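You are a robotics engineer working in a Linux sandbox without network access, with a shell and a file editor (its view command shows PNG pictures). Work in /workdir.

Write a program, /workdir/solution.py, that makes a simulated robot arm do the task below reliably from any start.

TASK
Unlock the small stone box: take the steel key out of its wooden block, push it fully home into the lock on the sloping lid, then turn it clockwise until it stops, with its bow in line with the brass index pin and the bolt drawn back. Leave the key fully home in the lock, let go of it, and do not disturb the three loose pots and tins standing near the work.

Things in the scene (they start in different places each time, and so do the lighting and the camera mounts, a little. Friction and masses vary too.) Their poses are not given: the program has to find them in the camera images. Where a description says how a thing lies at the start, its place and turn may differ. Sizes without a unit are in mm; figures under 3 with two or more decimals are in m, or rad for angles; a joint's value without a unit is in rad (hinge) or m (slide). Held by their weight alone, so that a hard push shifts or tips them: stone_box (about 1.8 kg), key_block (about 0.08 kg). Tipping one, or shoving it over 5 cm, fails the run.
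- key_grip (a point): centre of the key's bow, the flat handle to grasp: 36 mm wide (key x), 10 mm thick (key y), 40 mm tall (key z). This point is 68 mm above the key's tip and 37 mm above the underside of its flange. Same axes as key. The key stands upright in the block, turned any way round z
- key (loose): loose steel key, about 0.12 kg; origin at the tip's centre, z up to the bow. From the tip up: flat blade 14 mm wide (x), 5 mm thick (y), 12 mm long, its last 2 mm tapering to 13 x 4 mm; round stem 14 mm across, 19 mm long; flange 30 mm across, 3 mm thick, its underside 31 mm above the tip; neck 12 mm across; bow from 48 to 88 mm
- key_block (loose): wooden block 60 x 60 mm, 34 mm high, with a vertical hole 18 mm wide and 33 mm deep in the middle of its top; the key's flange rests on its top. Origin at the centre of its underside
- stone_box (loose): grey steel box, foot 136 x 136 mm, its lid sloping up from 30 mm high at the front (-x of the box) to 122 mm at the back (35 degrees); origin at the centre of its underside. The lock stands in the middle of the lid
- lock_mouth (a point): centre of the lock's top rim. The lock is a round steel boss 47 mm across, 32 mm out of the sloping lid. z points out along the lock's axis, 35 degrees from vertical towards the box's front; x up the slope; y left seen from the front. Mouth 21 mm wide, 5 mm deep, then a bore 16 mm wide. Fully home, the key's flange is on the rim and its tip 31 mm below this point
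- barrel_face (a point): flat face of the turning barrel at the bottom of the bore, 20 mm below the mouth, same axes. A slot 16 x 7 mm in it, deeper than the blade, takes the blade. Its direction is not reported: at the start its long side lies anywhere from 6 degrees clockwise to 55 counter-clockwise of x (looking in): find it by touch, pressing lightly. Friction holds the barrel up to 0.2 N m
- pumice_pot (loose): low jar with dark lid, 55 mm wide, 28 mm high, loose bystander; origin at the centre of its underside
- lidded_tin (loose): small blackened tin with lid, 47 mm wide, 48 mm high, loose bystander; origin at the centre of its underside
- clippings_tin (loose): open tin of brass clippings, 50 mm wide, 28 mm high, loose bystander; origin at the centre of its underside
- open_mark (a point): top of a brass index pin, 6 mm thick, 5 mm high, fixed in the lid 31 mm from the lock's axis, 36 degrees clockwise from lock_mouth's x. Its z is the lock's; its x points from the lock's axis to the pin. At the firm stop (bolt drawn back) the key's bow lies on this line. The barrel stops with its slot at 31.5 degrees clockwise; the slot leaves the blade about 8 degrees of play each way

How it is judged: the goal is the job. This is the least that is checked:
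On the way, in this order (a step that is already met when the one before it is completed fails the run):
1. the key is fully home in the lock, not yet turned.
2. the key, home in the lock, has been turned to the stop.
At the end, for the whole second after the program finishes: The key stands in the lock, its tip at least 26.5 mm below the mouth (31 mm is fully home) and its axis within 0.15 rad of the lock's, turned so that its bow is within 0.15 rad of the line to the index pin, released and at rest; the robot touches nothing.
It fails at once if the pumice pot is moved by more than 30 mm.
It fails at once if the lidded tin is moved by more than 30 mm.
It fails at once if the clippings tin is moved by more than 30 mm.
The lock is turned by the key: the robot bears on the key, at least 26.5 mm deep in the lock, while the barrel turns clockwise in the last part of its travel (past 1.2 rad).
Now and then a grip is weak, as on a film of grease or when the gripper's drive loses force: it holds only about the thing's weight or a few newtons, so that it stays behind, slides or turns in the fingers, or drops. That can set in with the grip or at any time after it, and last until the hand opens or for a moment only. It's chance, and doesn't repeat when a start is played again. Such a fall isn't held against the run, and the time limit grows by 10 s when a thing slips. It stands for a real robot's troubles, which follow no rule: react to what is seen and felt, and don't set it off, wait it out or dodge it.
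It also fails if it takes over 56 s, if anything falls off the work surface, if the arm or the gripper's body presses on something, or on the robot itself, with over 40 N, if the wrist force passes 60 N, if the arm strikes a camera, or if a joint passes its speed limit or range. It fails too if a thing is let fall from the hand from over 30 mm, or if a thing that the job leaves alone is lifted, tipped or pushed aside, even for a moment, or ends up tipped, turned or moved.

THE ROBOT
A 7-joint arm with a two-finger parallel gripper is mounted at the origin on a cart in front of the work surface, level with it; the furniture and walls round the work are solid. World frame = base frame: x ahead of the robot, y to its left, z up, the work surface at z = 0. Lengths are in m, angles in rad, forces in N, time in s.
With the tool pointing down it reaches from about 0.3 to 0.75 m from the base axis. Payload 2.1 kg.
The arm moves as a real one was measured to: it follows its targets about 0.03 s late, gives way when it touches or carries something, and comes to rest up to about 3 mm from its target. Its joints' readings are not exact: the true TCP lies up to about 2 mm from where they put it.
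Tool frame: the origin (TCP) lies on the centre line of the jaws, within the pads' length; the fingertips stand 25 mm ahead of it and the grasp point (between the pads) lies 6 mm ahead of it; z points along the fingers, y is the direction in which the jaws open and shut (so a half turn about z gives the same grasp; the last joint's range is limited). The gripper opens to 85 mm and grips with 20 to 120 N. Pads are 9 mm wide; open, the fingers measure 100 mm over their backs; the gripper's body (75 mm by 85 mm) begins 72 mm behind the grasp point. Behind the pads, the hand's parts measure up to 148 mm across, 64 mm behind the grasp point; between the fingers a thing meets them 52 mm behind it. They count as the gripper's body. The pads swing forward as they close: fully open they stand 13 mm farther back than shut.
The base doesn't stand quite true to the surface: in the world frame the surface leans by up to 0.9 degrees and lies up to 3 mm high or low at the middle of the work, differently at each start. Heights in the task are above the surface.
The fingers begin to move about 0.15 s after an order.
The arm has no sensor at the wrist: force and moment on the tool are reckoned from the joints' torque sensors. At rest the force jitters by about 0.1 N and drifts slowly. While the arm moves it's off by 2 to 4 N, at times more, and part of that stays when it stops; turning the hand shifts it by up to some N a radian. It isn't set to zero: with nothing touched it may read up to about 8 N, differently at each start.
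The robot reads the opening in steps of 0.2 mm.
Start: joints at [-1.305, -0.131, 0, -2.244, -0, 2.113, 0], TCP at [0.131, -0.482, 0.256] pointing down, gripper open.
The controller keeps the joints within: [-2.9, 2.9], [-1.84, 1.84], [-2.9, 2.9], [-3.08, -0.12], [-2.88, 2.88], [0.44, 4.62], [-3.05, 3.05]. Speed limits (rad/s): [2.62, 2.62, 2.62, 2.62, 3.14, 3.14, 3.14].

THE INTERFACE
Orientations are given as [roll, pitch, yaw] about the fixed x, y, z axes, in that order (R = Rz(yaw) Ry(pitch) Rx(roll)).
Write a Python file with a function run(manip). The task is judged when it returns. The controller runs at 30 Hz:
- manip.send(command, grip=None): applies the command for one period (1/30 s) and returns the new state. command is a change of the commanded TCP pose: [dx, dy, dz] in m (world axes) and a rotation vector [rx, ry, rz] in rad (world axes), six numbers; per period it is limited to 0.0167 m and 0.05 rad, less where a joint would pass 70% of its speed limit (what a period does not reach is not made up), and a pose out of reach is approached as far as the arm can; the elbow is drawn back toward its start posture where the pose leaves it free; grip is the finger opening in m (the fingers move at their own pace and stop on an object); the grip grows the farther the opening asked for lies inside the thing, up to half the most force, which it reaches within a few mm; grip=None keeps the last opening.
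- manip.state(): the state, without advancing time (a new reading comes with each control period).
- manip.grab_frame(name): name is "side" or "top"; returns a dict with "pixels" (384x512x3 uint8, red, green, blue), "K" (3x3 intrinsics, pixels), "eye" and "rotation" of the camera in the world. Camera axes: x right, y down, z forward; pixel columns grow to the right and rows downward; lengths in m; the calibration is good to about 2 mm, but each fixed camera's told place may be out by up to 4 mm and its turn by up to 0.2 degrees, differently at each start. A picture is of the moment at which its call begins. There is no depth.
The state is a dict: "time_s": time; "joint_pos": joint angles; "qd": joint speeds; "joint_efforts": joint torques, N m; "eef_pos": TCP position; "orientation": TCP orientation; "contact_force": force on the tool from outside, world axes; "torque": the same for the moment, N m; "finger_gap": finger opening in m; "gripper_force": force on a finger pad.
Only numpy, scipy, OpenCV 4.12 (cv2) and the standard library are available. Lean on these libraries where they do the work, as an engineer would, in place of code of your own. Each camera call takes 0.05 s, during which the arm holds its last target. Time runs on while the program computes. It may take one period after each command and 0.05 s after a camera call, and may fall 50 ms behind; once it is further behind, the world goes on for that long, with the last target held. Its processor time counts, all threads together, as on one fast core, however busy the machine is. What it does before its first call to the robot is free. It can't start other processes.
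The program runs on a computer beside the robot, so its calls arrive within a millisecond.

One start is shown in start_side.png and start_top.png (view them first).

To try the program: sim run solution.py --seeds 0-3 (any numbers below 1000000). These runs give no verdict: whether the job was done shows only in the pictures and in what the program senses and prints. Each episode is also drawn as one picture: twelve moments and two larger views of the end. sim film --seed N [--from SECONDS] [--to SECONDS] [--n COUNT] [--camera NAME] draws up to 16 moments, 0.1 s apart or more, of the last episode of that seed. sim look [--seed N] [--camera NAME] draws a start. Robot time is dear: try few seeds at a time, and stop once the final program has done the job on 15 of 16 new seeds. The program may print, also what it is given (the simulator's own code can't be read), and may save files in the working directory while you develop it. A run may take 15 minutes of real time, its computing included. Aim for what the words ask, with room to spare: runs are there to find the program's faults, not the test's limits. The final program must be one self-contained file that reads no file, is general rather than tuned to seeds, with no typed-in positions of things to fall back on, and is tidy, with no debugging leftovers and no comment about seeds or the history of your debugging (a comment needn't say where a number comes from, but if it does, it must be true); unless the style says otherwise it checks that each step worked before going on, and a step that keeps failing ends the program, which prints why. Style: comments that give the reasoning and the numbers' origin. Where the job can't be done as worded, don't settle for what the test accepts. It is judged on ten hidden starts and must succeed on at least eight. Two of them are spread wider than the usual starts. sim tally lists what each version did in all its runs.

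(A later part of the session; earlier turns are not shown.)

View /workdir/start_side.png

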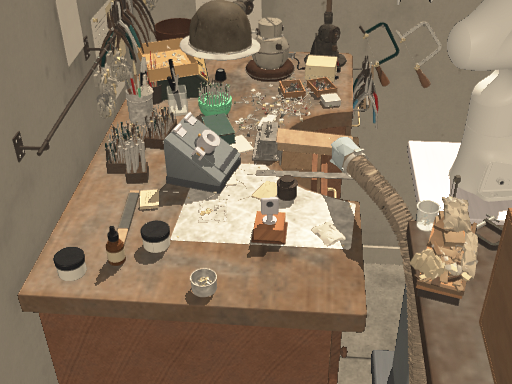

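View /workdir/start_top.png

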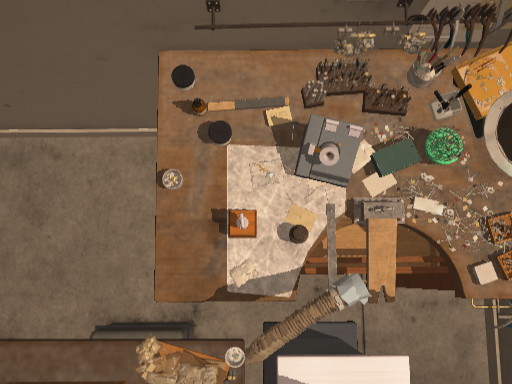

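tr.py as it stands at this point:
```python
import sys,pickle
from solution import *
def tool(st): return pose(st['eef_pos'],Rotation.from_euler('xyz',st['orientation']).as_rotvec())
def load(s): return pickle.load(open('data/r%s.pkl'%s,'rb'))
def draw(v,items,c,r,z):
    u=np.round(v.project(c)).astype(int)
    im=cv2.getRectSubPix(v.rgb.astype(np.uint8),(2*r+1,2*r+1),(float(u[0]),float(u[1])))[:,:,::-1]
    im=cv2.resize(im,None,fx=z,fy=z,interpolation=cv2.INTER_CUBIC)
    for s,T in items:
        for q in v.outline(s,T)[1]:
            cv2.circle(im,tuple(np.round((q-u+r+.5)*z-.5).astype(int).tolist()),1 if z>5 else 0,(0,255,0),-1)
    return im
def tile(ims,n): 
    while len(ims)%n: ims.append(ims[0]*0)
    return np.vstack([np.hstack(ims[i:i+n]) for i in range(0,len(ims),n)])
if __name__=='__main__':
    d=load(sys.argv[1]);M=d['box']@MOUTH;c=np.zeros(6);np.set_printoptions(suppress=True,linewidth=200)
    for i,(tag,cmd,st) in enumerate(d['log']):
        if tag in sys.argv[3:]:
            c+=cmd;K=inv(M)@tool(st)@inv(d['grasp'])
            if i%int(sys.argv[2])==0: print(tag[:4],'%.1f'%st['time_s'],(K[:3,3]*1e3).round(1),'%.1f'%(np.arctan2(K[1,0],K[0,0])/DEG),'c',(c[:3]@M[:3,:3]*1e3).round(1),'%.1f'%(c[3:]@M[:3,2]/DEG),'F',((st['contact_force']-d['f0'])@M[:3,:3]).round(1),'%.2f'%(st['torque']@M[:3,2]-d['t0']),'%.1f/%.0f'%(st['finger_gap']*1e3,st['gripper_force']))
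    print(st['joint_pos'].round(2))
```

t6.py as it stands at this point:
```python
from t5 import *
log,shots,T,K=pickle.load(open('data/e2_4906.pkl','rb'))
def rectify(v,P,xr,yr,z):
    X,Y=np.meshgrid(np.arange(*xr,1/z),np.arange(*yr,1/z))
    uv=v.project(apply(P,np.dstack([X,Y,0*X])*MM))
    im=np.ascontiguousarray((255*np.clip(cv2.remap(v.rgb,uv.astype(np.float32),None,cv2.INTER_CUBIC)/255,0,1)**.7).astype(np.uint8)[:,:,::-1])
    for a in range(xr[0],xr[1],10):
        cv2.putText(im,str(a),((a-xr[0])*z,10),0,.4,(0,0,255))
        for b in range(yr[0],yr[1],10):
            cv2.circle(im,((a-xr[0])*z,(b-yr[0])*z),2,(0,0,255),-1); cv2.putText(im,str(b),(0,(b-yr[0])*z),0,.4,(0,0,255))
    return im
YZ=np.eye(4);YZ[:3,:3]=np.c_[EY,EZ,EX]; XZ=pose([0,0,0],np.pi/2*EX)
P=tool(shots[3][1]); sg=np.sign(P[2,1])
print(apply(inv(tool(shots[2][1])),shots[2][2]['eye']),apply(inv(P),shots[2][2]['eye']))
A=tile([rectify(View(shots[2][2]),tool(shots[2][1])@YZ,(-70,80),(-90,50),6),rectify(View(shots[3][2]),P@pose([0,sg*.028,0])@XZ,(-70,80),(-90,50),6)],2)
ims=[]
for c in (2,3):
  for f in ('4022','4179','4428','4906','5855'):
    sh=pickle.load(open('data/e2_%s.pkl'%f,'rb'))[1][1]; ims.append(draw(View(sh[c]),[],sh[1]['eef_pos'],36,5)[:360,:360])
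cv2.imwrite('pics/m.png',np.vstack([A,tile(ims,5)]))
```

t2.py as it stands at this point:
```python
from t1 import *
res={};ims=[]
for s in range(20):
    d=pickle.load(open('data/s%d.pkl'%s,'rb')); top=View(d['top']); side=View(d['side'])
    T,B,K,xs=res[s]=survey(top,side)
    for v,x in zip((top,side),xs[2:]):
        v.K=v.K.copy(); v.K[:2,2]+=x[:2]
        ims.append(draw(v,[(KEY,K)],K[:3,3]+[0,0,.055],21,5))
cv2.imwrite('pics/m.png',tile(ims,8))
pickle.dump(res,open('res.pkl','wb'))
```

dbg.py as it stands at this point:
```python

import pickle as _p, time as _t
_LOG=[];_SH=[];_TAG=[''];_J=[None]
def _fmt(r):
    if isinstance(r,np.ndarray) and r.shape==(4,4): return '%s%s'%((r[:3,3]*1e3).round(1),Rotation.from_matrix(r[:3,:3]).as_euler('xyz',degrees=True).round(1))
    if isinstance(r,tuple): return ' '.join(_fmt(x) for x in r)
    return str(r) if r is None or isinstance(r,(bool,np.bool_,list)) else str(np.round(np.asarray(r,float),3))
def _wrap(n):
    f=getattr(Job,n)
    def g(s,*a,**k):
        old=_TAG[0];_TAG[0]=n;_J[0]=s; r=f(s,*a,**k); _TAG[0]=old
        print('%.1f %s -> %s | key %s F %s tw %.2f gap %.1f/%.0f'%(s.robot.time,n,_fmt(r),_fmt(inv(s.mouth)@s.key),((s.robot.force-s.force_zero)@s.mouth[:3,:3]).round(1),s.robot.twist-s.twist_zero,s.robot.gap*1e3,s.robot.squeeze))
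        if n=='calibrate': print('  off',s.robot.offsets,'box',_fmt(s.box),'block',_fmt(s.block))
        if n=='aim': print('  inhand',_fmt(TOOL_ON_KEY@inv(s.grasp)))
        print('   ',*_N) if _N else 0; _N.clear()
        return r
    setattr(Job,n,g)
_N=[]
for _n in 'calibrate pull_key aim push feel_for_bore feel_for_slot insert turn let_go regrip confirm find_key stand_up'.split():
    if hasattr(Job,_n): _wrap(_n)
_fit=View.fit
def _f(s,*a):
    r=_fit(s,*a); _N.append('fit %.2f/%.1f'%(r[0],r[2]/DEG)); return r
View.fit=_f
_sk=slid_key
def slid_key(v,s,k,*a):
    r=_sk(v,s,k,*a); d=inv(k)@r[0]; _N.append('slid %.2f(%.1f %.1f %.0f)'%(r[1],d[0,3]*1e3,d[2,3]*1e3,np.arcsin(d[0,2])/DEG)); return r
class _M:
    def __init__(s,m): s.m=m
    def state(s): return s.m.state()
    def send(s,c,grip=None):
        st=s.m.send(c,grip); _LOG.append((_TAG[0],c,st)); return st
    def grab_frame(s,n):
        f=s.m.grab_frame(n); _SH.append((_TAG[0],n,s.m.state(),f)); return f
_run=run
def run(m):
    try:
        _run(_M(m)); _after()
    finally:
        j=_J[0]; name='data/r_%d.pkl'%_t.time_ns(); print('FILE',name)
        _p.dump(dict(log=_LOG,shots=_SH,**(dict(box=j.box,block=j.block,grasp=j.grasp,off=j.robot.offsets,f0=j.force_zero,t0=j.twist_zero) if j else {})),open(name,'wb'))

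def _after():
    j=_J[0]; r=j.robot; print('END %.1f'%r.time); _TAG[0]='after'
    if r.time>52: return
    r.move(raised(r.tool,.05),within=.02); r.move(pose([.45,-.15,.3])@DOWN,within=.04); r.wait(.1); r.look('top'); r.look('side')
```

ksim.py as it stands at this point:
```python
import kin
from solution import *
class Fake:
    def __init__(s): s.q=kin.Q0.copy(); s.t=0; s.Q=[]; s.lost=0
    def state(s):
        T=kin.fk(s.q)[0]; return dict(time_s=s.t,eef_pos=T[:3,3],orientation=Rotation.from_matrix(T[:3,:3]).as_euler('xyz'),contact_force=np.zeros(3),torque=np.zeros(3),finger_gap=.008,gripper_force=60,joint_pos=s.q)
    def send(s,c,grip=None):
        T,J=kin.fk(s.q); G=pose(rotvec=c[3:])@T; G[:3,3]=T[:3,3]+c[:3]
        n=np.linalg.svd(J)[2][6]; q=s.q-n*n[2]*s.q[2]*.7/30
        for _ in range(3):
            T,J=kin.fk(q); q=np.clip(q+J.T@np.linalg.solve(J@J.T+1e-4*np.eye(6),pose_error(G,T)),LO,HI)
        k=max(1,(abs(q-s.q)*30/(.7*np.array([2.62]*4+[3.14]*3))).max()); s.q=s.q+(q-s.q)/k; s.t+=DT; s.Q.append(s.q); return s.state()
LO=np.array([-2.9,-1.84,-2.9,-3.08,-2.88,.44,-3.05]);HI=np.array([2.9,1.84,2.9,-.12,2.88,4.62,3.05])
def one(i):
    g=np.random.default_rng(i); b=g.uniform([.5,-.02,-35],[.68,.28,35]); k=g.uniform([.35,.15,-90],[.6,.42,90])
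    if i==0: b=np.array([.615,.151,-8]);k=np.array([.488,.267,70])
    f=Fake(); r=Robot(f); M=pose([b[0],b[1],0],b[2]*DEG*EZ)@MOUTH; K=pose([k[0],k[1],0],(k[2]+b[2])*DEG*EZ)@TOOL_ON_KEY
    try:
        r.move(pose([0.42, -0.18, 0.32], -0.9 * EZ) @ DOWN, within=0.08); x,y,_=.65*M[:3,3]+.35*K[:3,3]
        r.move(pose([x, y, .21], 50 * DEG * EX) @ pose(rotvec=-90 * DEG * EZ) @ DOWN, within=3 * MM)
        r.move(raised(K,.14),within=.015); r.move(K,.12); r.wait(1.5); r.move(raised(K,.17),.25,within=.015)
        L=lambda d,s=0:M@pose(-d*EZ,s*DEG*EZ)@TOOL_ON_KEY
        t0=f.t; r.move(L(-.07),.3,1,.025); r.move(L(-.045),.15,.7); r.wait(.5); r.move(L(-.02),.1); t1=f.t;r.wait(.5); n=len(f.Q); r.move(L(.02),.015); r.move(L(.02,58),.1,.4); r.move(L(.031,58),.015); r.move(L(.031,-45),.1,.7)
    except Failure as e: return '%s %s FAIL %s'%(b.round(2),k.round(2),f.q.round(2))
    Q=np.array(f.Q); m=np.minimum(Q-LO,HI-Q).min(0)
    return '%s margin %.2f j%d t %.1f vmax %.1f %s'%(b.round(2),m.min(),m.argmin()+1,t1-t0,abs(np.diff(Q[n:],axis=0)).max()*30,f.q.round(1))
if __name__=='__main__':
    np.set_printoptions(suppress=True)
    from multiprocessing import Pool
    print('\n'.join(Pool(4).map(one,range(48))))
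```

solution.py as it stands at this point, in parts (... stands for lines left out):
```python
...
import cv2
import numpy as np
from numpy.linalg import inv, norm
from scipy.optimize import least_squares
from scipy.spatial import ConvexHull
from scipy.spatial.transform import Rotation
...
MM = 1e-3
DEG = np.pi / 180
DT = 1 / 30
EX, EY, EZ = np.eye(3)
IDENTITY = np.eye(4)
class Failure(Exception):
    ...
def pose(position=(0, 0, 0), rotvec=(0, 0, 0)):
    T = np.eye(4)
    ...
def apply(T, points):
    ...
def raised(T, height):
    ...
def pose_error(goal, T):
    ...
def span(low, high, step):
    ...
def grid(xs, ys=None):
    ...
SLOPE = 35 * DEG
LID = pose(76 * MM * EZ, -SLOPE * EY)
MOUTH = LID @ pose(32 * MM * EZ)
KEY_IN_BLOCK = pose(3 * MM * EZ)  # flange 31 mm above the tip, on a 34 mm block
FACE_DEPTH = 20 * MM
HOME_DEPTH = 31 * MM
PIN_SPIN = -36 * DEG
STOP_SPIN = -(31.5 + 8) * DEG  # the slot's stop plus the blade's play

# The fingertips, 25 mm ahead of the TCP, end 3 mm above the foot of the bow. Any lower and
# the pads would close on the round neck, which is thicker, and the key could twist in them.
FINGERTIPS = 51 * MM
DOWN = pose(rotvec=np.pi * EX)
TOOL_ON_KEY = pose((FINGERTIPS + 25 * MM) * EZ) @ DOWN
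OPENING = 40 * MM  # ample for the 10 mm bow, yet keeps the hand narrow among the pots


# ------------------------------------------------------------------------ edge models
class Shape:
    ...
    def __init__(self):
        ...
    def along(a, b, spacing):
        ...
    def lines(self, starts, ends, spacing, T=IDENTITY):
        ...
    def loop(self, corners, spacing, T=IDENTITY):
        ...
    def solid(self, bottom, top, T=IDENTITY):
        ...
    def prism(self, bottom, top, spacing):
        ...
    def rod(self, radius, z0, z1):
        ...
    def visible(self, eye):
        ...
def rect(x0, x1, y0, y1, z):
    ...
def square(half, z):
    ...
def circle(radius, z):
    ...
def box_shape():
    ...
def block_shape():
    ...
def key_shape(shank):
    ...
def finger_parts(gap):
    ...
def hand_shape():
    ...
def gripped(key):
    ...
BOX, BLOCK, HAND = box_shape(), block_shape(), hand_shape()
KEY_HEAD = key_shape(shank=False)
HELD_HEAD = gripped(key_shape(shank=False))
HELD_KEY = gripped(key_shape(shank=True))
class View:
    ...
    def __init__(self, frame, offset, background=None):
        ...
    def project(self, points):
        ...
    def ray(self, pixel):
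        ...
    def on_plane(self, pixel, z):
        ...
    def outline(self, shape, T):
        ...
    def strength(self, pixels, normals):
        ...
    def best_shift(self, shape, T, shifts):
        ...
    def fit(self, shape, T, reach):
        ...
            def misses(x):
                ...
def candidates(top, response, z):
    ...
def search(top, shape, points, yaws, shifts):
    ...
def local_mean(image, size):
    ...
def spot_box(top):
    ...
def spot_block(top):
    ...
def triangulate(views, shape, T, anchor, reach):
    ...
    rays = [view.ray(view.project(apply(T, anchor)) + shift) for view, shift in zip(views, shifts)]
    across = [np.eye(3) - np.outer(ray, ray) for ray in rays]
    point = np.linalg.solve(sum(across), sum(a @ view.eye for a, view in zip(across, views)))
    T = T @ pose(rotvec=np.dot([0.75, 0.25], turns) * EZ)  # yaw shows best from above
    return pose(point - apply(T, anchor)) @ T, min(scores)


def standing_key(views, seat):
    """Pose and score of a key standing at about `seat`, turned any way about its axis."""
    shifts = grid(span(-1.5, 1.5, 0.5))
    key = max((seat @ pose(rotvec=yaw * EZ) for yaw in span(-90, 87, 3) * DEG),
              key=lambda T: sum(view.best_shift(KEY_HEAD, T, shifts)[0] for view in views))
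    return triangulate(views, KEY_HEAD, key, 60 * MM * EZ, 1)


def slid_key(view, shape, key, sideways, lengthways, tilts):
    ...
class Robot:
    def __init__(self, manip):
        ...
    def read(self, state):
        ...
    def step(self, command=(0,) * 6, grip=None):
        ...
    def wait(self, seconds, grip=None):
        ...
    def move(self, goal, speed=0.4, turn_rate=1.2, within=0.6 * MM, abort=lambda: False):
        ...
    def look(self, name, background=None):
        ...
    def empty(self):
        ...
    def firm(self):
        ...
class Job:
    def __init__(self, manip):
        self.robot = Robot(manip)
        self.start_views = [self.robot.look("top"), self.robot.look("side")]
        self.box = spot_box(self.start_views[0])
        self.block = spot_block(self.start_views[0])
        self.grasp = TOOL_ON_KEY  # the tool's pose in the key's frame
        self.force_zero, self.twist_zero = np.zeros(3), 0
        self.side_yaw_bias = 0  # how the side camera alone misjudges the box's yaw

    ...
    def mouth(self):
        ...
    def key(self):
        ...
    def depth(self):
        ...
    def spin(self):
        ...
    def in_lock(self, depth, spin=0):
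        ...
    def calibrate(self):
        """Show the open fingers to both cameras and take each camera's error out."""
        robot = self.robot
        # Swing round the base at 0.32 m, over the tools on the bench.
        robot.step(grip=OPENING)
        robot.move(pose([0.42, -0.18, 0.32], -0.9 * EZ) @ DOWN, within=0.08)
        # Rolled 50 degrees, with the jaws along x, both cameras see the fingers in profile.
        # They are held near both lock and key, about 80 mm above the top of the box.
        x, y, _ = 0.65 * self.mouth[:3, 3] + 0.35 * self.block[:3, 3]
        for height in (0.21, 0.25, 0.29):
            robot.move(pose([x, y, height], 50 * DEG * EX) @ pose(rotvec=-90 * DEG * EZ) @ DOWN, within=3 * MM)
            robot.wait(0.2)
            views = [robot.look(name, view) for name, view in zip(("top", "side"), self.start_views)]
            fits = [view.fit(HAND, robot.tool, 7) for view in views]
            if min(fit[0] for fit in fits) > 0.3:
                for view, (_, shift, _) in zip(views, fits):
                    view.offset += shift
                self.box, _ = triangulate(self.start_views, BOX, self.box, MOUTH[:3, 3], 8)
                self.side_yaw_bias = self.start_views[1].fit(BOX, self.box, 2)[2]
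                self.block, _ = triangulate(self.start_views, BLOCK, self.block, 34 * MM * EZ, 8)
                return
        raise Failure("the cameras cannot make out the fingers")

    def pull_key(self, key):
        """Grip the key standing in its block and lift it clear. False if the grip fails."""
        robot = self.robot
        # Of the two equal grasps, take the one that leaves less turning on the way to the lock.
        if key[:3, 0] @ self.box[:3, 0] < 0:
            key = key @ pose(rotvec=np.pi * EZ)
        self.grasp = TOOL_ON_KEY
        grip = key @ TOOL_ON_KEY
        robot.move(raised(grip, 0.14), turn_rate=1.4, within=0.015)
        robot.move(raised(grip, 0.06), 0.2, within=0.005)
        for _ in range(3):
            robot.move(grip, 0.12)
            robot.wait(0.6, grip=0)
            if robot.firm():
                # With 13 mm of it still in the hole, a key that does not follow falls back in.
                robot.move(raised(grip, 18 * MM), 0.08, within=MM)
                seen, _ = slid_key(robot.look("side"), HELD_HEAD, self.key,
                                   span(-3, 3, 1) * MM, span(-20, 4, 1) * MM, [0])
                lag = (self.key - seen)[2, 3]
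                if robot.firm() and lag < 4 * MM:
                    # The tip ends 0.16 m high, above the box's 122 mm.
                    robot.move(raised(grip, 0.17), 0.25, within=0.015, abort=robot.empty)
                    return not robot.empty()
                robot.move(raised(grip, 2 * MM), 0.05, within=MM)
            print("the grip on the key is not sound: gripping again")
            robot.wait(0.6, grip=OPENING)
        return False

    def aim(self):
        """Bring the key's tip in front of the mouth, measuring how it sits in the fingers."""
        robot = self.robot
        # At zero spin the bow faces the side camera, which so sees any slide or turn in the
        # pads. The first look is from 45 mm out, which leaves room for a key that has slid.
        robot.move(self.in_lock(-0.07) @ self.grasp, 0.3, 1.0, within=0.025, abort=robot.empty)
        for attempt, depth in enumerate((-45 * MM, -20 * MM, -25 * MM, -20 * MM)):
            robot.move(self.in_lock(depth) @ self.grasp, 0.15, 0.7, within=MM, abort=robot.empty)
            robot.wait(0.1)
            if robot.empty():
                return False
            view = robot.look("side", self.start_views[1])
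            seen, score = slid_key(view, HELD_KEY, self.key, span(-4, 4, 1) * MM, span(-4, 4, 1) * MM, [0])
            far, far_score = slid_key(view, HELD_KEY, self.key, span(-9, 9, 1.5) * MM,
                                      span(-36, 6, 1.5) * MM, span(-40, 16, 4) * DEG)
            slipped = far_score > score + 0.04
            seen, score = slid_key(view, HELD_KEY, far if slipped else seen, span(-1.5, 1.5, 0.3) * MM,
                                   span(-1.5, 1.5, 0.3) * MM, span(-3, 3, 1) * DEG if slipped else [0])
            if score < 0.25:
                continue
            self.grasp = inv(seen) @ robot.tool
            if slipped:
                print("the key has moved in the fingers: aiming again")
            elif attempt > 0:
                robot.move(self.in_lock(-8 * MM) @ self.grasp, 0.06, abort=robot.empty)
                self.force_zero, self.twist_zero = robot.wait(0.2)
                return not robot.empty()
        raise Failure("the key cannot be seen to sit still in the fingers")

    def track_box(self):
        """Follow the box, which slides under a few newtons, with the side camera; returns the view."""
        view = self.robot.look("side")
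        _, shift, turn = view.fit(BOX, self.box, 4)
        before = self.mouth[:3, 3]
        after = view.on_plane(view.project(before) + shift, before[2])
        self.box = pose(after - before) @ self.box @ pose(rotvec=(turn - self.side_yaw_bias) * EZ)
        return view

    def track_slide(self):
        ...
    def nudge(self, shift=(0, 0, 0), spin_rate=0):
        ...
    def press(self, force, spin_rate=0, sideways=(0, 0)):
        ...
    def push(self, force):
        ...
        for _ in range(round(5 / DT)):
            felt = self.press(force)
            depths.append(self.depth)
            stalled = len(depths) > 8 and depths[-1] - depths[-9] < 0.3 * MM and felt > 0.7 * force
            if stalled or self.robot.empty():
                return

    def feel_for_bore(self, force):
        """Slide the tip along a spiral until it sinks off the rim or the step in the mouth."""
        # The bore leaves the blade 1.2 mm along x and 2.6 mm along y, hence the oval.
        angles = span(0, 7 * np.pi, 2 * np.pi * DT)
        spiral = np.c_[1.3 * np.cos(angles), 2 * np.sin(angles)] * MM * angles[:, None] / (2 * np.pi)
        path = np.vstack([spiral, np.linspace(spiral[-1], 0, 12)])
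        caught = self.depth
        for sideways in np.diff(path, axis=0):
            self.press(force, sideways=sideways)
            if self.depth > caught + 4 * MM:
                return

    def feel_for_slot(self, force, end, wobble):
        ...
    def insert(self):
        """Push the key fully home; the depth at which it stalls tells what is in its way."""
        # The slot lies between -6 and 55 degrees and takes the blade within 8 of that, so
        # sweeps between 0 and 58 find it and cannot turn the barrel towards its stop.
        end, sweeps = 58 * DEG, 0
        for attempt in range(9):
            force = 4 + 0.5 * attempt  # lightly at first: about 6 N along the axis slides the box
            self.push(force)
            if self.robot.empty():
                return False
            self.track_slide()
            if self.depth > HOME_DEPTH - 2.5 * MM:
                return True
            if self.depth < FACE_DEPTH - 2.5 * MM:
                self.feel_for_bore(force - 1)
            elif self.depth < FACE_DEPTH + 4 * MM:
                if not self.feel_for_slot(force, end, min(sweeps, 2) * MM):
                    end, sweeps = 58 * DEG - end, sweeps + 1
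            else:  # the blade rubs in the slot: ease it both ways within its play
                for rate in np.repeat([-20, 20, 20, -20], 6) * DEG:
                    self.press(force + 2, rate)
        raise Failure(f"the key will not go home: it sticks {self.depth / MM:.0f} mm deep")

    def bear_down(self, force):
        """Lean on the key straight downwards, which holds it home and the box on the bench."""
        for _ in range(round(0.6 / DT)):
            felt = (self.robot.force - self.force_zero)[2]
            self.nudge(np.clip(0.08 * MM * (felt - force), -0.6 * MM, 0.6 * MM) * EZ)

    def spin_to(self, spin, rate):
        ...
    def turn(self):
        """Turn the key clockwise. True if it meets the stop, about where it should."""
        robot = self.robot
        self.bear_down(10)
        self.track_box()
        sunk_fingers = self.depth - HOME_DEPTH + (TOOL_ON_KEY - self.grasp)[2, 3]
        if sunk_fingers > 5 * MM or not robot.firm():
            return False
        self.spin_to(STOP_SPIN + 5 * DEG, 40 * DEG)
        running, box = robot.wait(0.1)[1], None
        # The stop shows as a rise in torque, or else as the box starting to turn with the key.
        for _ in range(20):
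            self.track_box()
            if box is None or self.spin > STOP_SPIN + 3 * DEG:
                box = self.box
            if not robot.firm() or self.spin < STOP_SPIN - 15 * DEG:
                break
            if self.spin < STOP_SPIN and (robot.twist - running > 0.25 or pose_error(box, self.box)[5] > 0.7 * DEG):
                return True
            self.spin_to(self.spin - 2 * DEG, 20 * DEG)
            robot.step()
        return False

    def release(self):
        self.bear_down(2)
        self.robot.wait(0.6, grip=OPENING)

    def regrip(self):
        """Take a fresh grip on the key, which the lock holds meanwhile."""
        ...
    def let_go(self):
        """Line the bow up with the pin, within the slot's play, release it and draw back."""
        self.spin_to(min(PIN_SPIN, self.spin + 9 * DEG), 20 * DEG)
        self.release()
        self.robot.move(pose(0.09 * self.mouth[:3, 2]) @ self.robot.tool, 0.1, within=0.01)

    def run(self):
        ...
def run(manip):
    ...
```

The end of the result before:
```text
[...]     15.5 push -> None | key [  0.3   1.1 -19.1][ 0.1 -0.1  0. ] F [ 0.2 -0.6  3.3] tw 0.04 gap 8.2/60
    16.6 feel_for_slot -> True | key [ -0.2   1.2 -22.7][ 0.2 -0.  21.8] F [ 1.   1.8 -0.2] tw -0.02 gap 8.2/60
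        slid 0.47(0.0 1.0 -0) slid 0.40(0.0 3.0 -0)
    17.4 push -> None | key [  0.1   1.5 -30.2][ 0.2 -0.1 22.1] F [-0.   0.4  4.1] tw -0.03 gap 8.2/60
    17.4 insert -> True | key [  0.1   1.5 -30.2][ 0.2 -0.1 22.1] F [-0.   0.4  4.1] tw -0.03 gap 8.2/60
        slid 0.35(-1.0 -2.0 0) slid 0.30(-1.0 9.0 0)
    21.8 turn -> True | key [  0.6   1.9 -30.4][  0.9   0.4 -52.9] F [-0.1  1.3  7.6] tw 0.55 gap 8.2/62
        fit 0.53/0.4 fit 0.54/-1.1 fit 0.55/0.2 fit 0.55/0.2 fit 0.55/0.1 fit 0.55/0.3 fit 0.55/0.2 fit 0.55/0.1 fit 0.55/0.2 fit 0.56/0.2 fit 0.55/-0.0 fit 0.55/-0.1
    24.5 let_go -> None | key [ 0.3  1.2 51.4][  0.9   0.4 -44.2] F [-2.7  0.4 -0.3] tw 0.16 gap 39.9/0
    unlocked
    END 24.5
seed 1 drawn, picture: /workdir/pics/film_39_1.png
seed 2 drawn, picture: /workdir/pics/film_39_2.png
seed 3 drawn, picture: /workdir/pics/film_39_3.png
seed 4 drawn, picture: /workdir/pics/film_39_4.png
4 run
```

```bash
cd /workdir; cat > fin.py <<'E'
from tr import *
from scipy.optimize import minimize
def final(s):
    d=load(s); vs=[View(f,d['off'][n]) for tag,n,st,f in d['shots'] if tag=='after']
    if not vs: return []
    v0=[View(f,d['off'][n]) for tag,n,st,f in d['shots'][:2]]
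    b0,_=triangulate(v0,BOX,d['box'],MOUTH[:3,3],8); b,_=triangulate(vs,BOX,d['box'],MOUTH[:3,3],6); M=b@MOUTH
    P=lambda x:M@pose([0,0,-.017+x[3]*MM],[x[0]*DEG,x[1]*DEG,0])@pose([0,0,-.014],x[2]*DEG*EZ)
    f=lambda x:-sum(v.best_shift(KEY_HEAD,P(x),np.zeros((1,2)))[0] for v in vs)
    x0=sorted(([a,c,sp,z] for a in(-3,0,3) for c in(-9,-6,-3,0) for sp in range(-56,-15,4) for z in (1,)),key=f)[:4]
    r=min((minimize(f,x,method='Nelder-Mead',options=dict(initial_simplex=np.vstack([x,x+np.diag([1.5,1.5,3,1])]),xatol=.1,fatol=1e-3)) for x in x0),key=lambda r:r.fun)
    e=pose_error(b,b0); print(s,'box moved %.1f mm %.1f deg'%(norm(e[:2])*1e3,e[5]/DEG),'key tilt x,y, spin, out',r.x.round(1),'score %.2f'%(-r.fun/2))
    L=Shape(); L.lines([[-25,0,87]],[[25,0,87]],2); x=r.x.copy(); x[2]=-36
    ims=[draw(v,[(L,P(x))] if i==0 else [],apply(M,.012*EZ),27,5) for i,v in enumerate(vs)]
    cv2.putText(ims[0],str(s),(3,15),0,.5,(0,255,255)); return ims
if __name__=='__main__':
    cv2.imwrite('pics/f.png',tile(sum((final(s) for s in sys.argv[1:]),[]),6))
E
python3 fin.py 1 2 3 4; python3 - <<'E'
from tr import *
ims=[]
for s in range(1,5):
    d=load(s)
    sh=[x for x in d['shots'] if x[0]=='insert'][:3]
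    for tag,n,st,f in sh:
        v=View(f,d['off'][n]);P=tool(st)
        ims.append(draw(v,[(HELD_HEAD,P@inv(TOOL_ON_KEY))],apply(P,.02*EZ),29,6))
log,shots,T,K=pickle.load(open('data/e2_4906.pkl','rb'))
for sh in shots[2:]:
    v=View(sh[2],np.zeros(2));P=tool(sh[1]);r=v.fit(HAND,P,7);print(r[0],r[1],r[2]/DEG);v.offset+=r[1]
    ims.append(cv2.resize(draw(v,[(HAND,P)],apply(P,-.01*EZ),45,6),(354,354),interpolation=cv2.INTER_AREA))
cv2.imwrite('pics/m.png',tile(ims,5))
E
```

View /workdir/pics/m.png

View /workdir/pics/f.png

```text
1 box moved 18.5 mm -0.6 deg key tilt x,y, spin, out [ -2.2  -6.5 -41.9  -1.4] score 0.24
2 box moved 15.6 mm -2.7 deg key tilt x,y, spin, out [  1.1  -0.2 -49.1   1.5] score 0.20
3 box moved 4.8 mm -2.2 deg key tilt x,y, spin, out [ -2.4  -7.6 -39.7   0.3] score 0.45
4 box moved 2.8 mm -1.6 deg key tilt x,y, spin, out [  0.8  -5.4 -38.5  -1.7] score 0.45
0.5820446 [ 0.61728337 -2.14197736] -0.803618037299728
0.5810183 [ 0.48756417 -1.47885344] 1.0513572784538119
0.5094409 [ 0.77467383 -2.32528063] 0.3038230090917373
```

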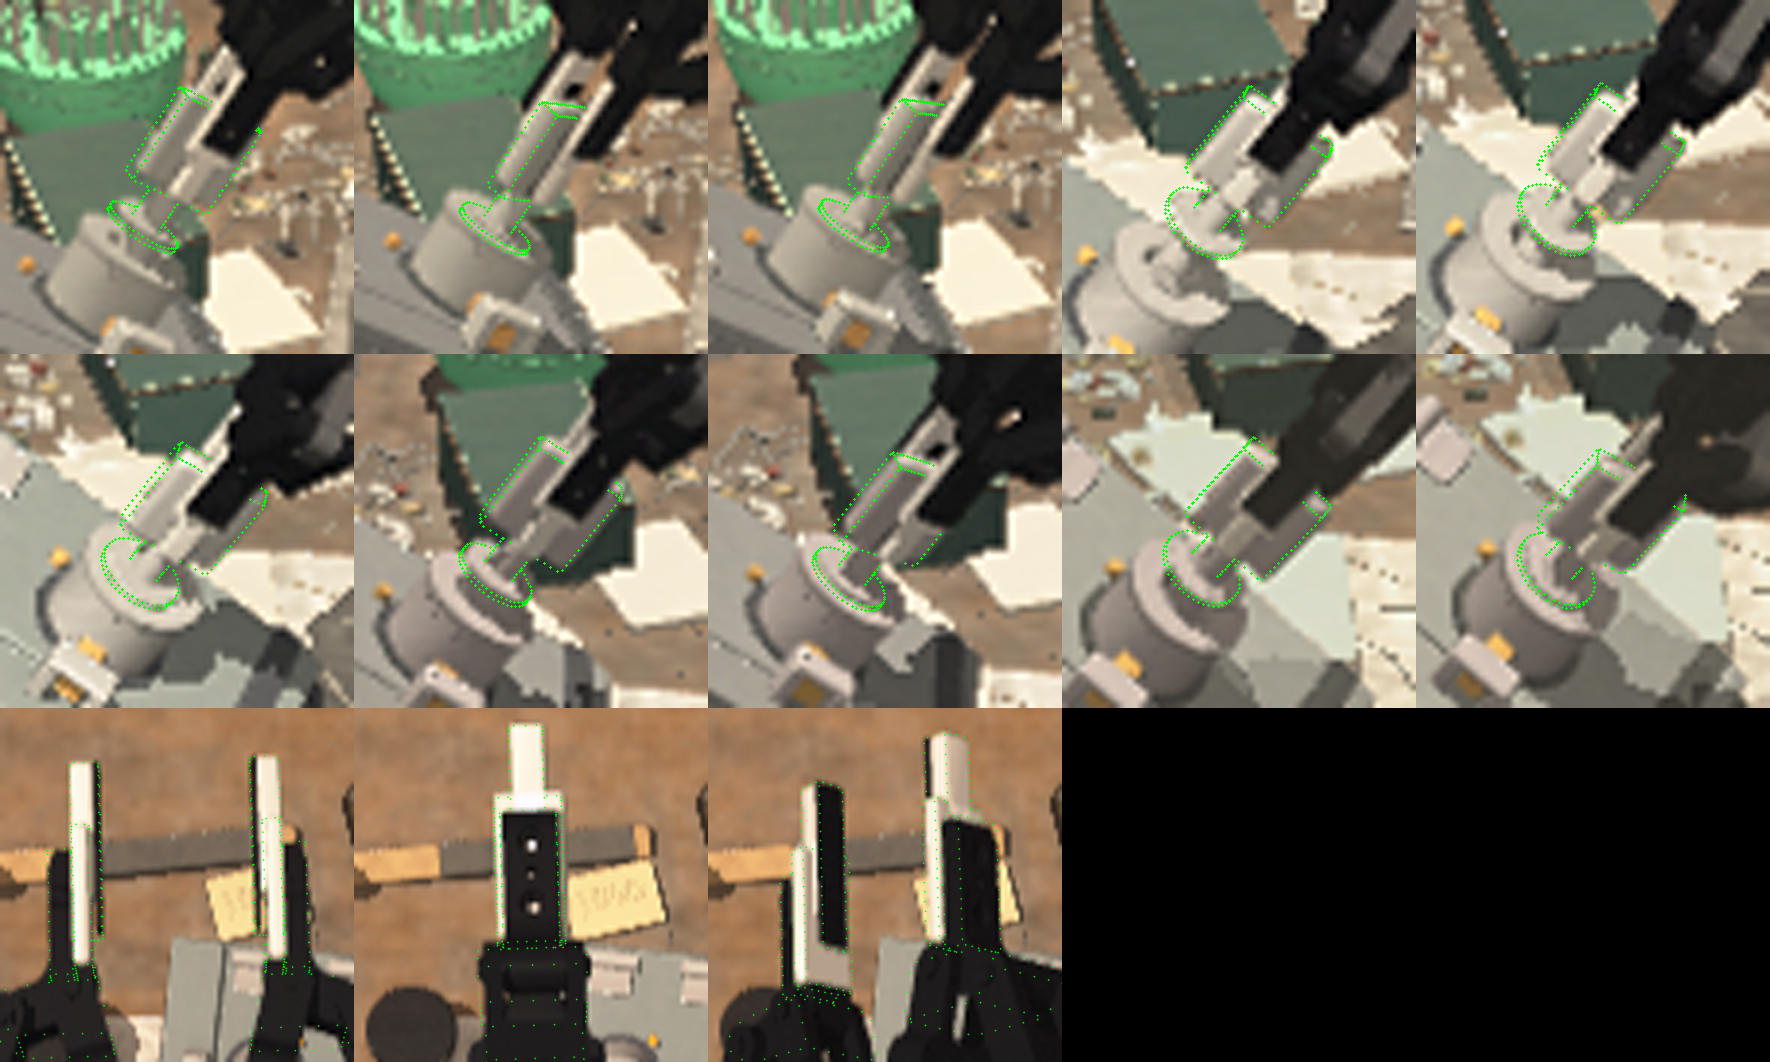

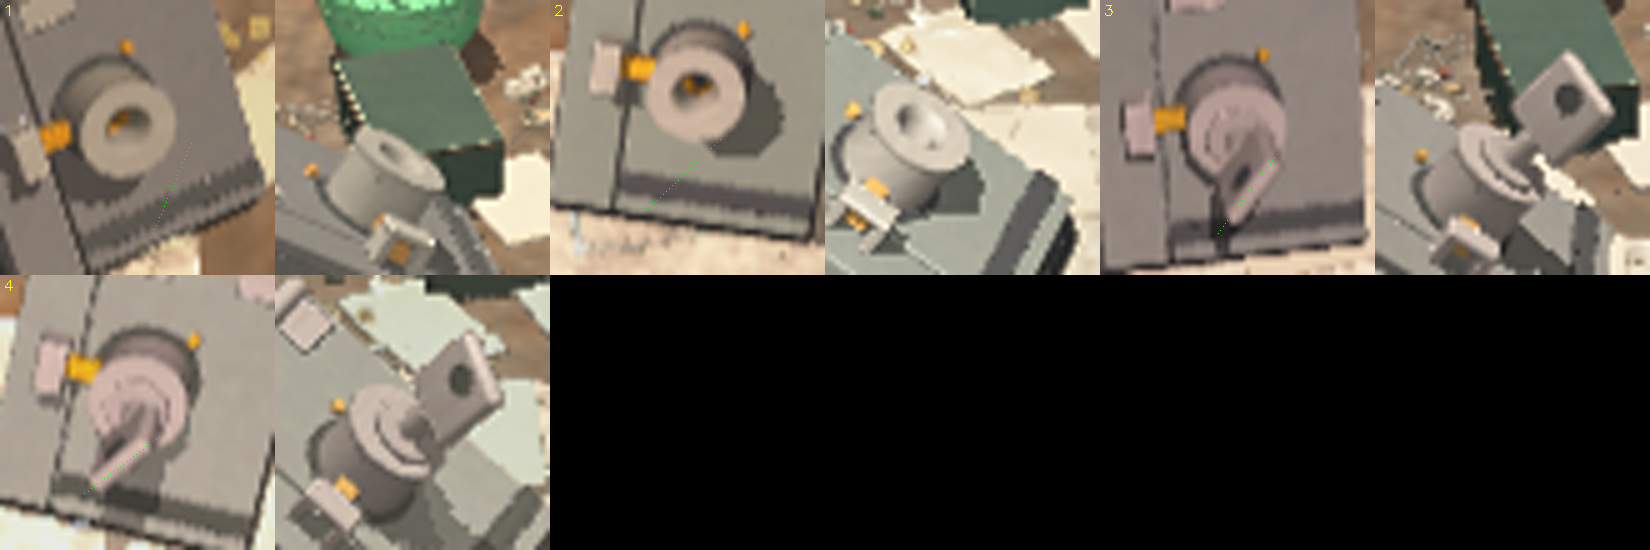

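```bash
cd /workdir; python3 - <<'E'
t=open('solution.py').read()
def sub(a,b,new):
    global t
    i=t.index(a); j=t.index(b,i); t=t[:i]+new+t[j:]
sub("    def track_box","    def nudge",'''    def track_box(self):
        """Follow the box, which slides under a few newtons, with the side camera."""
        self.box = followed_box(self.start_views[1], self.start_box, self.robot.look("side"), self.box)

''')
t=t.replace("                self.side_yaw_bias = self.start_views[1].fit(BOX, self.box, 2)[2]\n","                self.start_box = self.box\n")
t=t.replace("        self.side_yaw_bias = 0  # how the side camera alone misjudges the box's yaw\n","")
t=t.replace("self.box = spot_box(","self.box = self.start_box = spot_box(")
t=t.replace('''def standing_key(''','''def followed_box(before, box_before, view, guess):
    """Pose of the box after it has slid on the bench, from two views by one camera.

    Its edges are compared with how they looked before, so errors of the model cancel.
    """
    points, _, normals = before.outline(BOX, box_before)
    band = np.array([-1, 0, 1])[:, None, None] * normals

    def profiles(picture, T):
        pixels = (picture.project(apply(T, points)) + band).astype(np.float32)
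        gx, gy = (cv2.remap(g, pixels, None, cv2.INTER_LINEAR)[..., 1] for g in picture.gradients[0])
        return np.tanh((gx * normals[:, 0] + gy * normals[:, 1]).ravel() / 20)

    def misses(x):  # x: mm, mm, degrees
        return profiles(view, moved(x)) - template

    def moved(x):
        return guess @ pose([x[0] * MM, x[1] * MM, 0], x[2] * DEG * EZ)

    def slopes(x):  # steps well above the 1/32 pixel in which OpenCV interpolates
        return np.transpose([misses(x + d) - misses(x - d) for d in 0.3 * np.eye(3)]) / 0.6

    template = profiles(before, box_before)
    start = min((np.r_[xy, 0] for xy in grid(span(-4, 14, 2), span(-6, 6, 3))), key=lambda x: norm(misses(x)))
    return moved(least_squares(misses, start, slopes, loss="cauchy", f_scale=0.2, ftol=1e-4).x)


def standing_key(''')
t=t.replace('''        # Of the two equal grasps, take the one that leaves less turning on the way to the lock.
        if key[:3, 0] @ self.box[:3, 0] < 0:
''','''        # Of the two equal grasps, take the one that keeps the last joint clear of its limits.
        if not -100 * DEG < np.arctan2(key[1, 0], key[0, 0]) <= 80 * DEG:
''')
sub("    def push(","    def feel_for_bore",'''    def push(self, force, centring=False):
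        """Press until the key has stood still for 0.25 s under most of the force."""
        depths = []
        for _ in range(round(5 / DT)):
            # Joint friction lets the hand wander by a millimetre: steer it until the bore does.
            off_axis = (inv(self.mouth) @ self.key)[:2, 3]
            steering = centring and self.depth < 5 * MM and len(depths) < 1.2 / DT
            felt = self.press(force, sideways=-0.12 * off_axis * steering)
            depths.append(self.depth)
            stalled = len(depths) > 8 and depths[-1] - depths[-9] < 0.3 * MM and felt > 0.7 * force
            if stalled or self.robot.empty():
                return

''')
t=t.replace('''until it sinks off the rim or the step in the mouth."""''','''. True if it sinks off the rim or the step in the mouth."""''').replace("spiral . True","spiral. True")
t=t.replace('''            if self.depth > caught + 4 * MM:
                return
''','''            if self.depth > caught + 2.5 * MM:
                return True
        return False
''').replace("1.3 * np.cos(angles), 2 * np","1.5 * np.cos(angles), 2 * np")
sub("        end, sweeps = 58","    def bear_down",'''        end, misses = 58 * DEG, 0
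        for attempt in range(9):
            force = 4 + 0.5 * attempt  # lightly at first: about 6 N along the axis slides the box
            self.push(force, centring=attempt == 0)
            if self.robot.empty():
                return False
            # A key that slid down in the fingers may have been pushed back up, as far as the
            # ledge of its neck lets it. Suppose so, and whenever that leads nowhere, suppose not.
            depth = self.depth
            slack = self.slipped * max(0, (self.grasp - TOOL_ON_KEY)[2, 3] + FINGERTIPS - BOW_FOOT)
            if depth > slack - 2 * MM and (misses % 2 == 0 or depth > HOME_DEPTH + 4 * MM):
                depth -= slack
            if depth > HOME_DEPTH - 2.5 * MM:
                return True
            if depth < FACE_DEPTH - 6 * MM:
                misses += not self.feel_for_bore(force - 1)
            elif depth < FACE_DEPTH + 5.5 * MM:
                # Just short of the face, the stem's shoulder may be on the step: wobble it off.
                wobble = 1.5 * MM * (misses > 0 or depth < FACE_DEPTH - MM)
                if not self.feel_for_slot(force, end, wobble):
                    end, misses = 58 * DEG - end, misses + 1
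            else:  # the blade rubs in the slot: ease it both ways within its play
                for rate in np.repeat([-20, 20, 20, -20], 6) * DEG:
                    self.press(force + 2, rate)
                misses += 1
        raise Failure(f"the key will not go home: it sticks {self.depth / MM:.0f} mm deep")

''')
t=t.replace("FINGERTIPS = 51 * MM","BOW_FOOT = 48 * MM\nFINGERTIPS = BOW_FOOT + 3 * MM")
t=t.replace("        self.force_zero, self.twist_zero = np.zeros(3), 0\n","        self.slipped = False  # whether the key has been seen to move in this grip\n        self.force_zero, self.twist_zero = np.zeros(3), 0\n")
t=t.replace("        self.grasp = TOOL_ON_KEY\n","        self.grasp, self.slipped = TOOL_ON_KEY, False\n")
t=t.replace('''aiming again")
''','''aiming again")
                self.slipped = True
''')
sub("        sunk_fingers =","    def release",'''        self.spin_to(STOP_SPIN, 40 * DEG)
        running, box = robot.wait(0.1)[1], None
        # The pads wind up by 6 to 12 degrees under load, so the hand has to go that much farther.
        # The stop shows as a rise in torque, or else as the box starting to turn with the key.
        for _ in range(25):
            self.track_box()
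            if box is None or self.spin > STOP_SPIN - 2 * DEG:
                box = self.box
            if not robot.firm() or self.spin < STOP_SPIN - 27 * DEG:
                break
            resisted = robot.twist - running > 0.25 or pose_error(box, self.box)[5] > 0.7 * DEG
            if resisted and self.spin < STOP_SPIN - 6 * DEG:
                return True
            self.spin_to(self.spin - 2 * DEG, 21 * DEG)
            robot.step()
        return False

''')
t=t.replace('''            if resisted and self.spin < STOP_SPIN - 6 * DEG:
''','''            if (resisted and self.spin < STOP_SPIN - 6 * DEG) or dragged > 3 * DEG:
''').replace('''            resisted = robot.twist - running > 0.25 or pose_error(box, self.box)[5] > 0.7 * DEG
''','''            dragged = pose_error(box, self.box)[5]
            resisted = robot.twist - running > 0.25 or dragged > 0.7 * DEG
''')
t=t.replace("self.spin + 9 * DEG","self.spin + 13 * DEG")
open('solution.py','w').write(t)
t=open('dbg.py').read()
t=t.replace("if r.time>52: return","if r.time>52 or r.gap<.02: r.look('top'); r.look('side'); return")
t+='''
_fb=followed_box
def followed_box(*a):
    r=_fb(*a); e=pose_error(r,a[1]); j=_J[0]; _N.append('(%.0f: %.1f %.1f %.1f t%.2f)'%(j.spin/DEG,e[0]*1e3,e[1]*1e3,e[5]/DEG,j.robot.twist-j.twist_zero)); return r
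np.set_printoptions(suppress=True)
'''
open('dbg.py','w').write(t)
E
sed -i 's/(k\[2\]+b\[2\])\*DEG/(-100 if k[2]<0 else 80)*DEG/' ksim.py; OMP_NUM_THREADS=1 python3 ksim.py | grep -E "FAIL|margin 0\.[01]"
python3 - <<'E'
from tr import *
import time
for s in (1,2,3,4):
    d=load(s); v0=[View(f,d['off'][n]) for tag,n,st,f in d['shots'][:2]]
    b0,_=triangulate(v0,BOX,d['box'],MOUTH[:3,3],8); b=b0; o=[]
    for tag,n,st,f in d['shots']:
        if n=='side' and tag in('insert','turn'):
            t=time.time(); b=followed_box(v0[1],b0,View(f,d['off'][n]),b); e=pose_error(b,b0); o.append('(%.1f %.1f %.2f)'%(e[0]*1e3,e[1]*1e3,e[5]/DEG))
    print(s,*o,time.time()-t)
E
```

```text
[ 0.55  0.07 22.  ] margin 0.16 j4 t 3.2 vmax 0.4 [ 1.7 -0.4 -1.5 -2.7  1.2  3.4 -0.8]
[ 0.52  0.05 21.09] margin 0.08 j4 t 4.1 vmax 0.4 [ 1.4 -0.4 -1.2 -2.9  0.8  3.4 -0.3]
[0.52 0.13 7.1 ] margin 0.10 j4 t 3.4 vmax 0.7 [ 0.2 -0.   0.3 -2.8  0.7  3.4  0.4]
[0.56 0.1  5.23] margin 0.18 j4 t 3.4 vmax 0.7 [-1.6 -0.1  1.7 -2.8 -0.2  3.4  1.1]
[  0.53  -0.02 -19.84] margin 0.19 j4 t 3.5 vmax 0.7 [-0.1 -0.1 -0.  -2.6 -1.7  3.   2.7]
[0.51 0.13 1.35] margin 0.15 j4 t 3.8 vmax 0.7 [ 0.2 -0.1 -0.  -2.6 -1.8  3.1  2.7]
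[ 0.53  0.1  27.57] margin 0.17 j7 t 3.1 vmax 0.7 [ 0.3 -0.1 -0.1 -2.6  1.7  3.  -1.1]
[ 0.52  0.06 -6.6 ] margin 0.07 j4 t 3.5 vmax 0.5 [-1.  -0.2  1.3 -2.9  0.2  3.4  1. ]
1 (0.0 -0.0 0.00) (0.1 0.0 0.02) (3.4 1.5 -0.91) (4.8 2.1 -0.98) (6.7 2.5 -1.06) (6.6 2.6 -1.15) (7.0 3.0 -1.10) (7.1 2.9 -1.04) (7.7 3.0 -1.04) 0.012906312942504883
2 (0.0 0.0 0.00) (1.6 1.3 -1.06) (2.6 1.9 -1.33) (7.1 5.9 -2.71) (8.7 5.5 -1.96) (9.9 5.1 -1.57) (10.7 5.0 -1.36) (11.4 5.3 -1.28) (12.0 5.2 -1.19) 0.00940847396850586
3 (0.0 -0.0 -0.04) (0.3 0.0 0.02) (2.0 0.1 0.02) (3.4 0.3 -0.71) (3.4 0.2 -0.74) (3.5 0.2 -0.79) (3.5 0.2 -0.78) (3.5 0.2 -0.78) (3.5 0.1 -0.74) (3.7 -0.0 -1.11) (3.7 -0.1 -1.67) (3.9 -0.2 -1.80) 0.009470701217651367
4 (0.0 0.1 0.02) (0.1 0.0 0.03) (0.6 -0.0 0.01) (2.5 -0.2 -1.20) (2.5 -0.2 -1.20) (2.5 -0.2 -1.20) (2.5 -0.2 -1.20) (2.5 -0.2 -1.20) (2.6 -0.2 -1.20) (2.6 -0.2 -1.20) (2.6 -0.2 -1.20) (2.7 -0.2 -1.24) (2.8 -0.1 -1.39) (2.9 -0.1 -1.63) 0.01202535629272461
```

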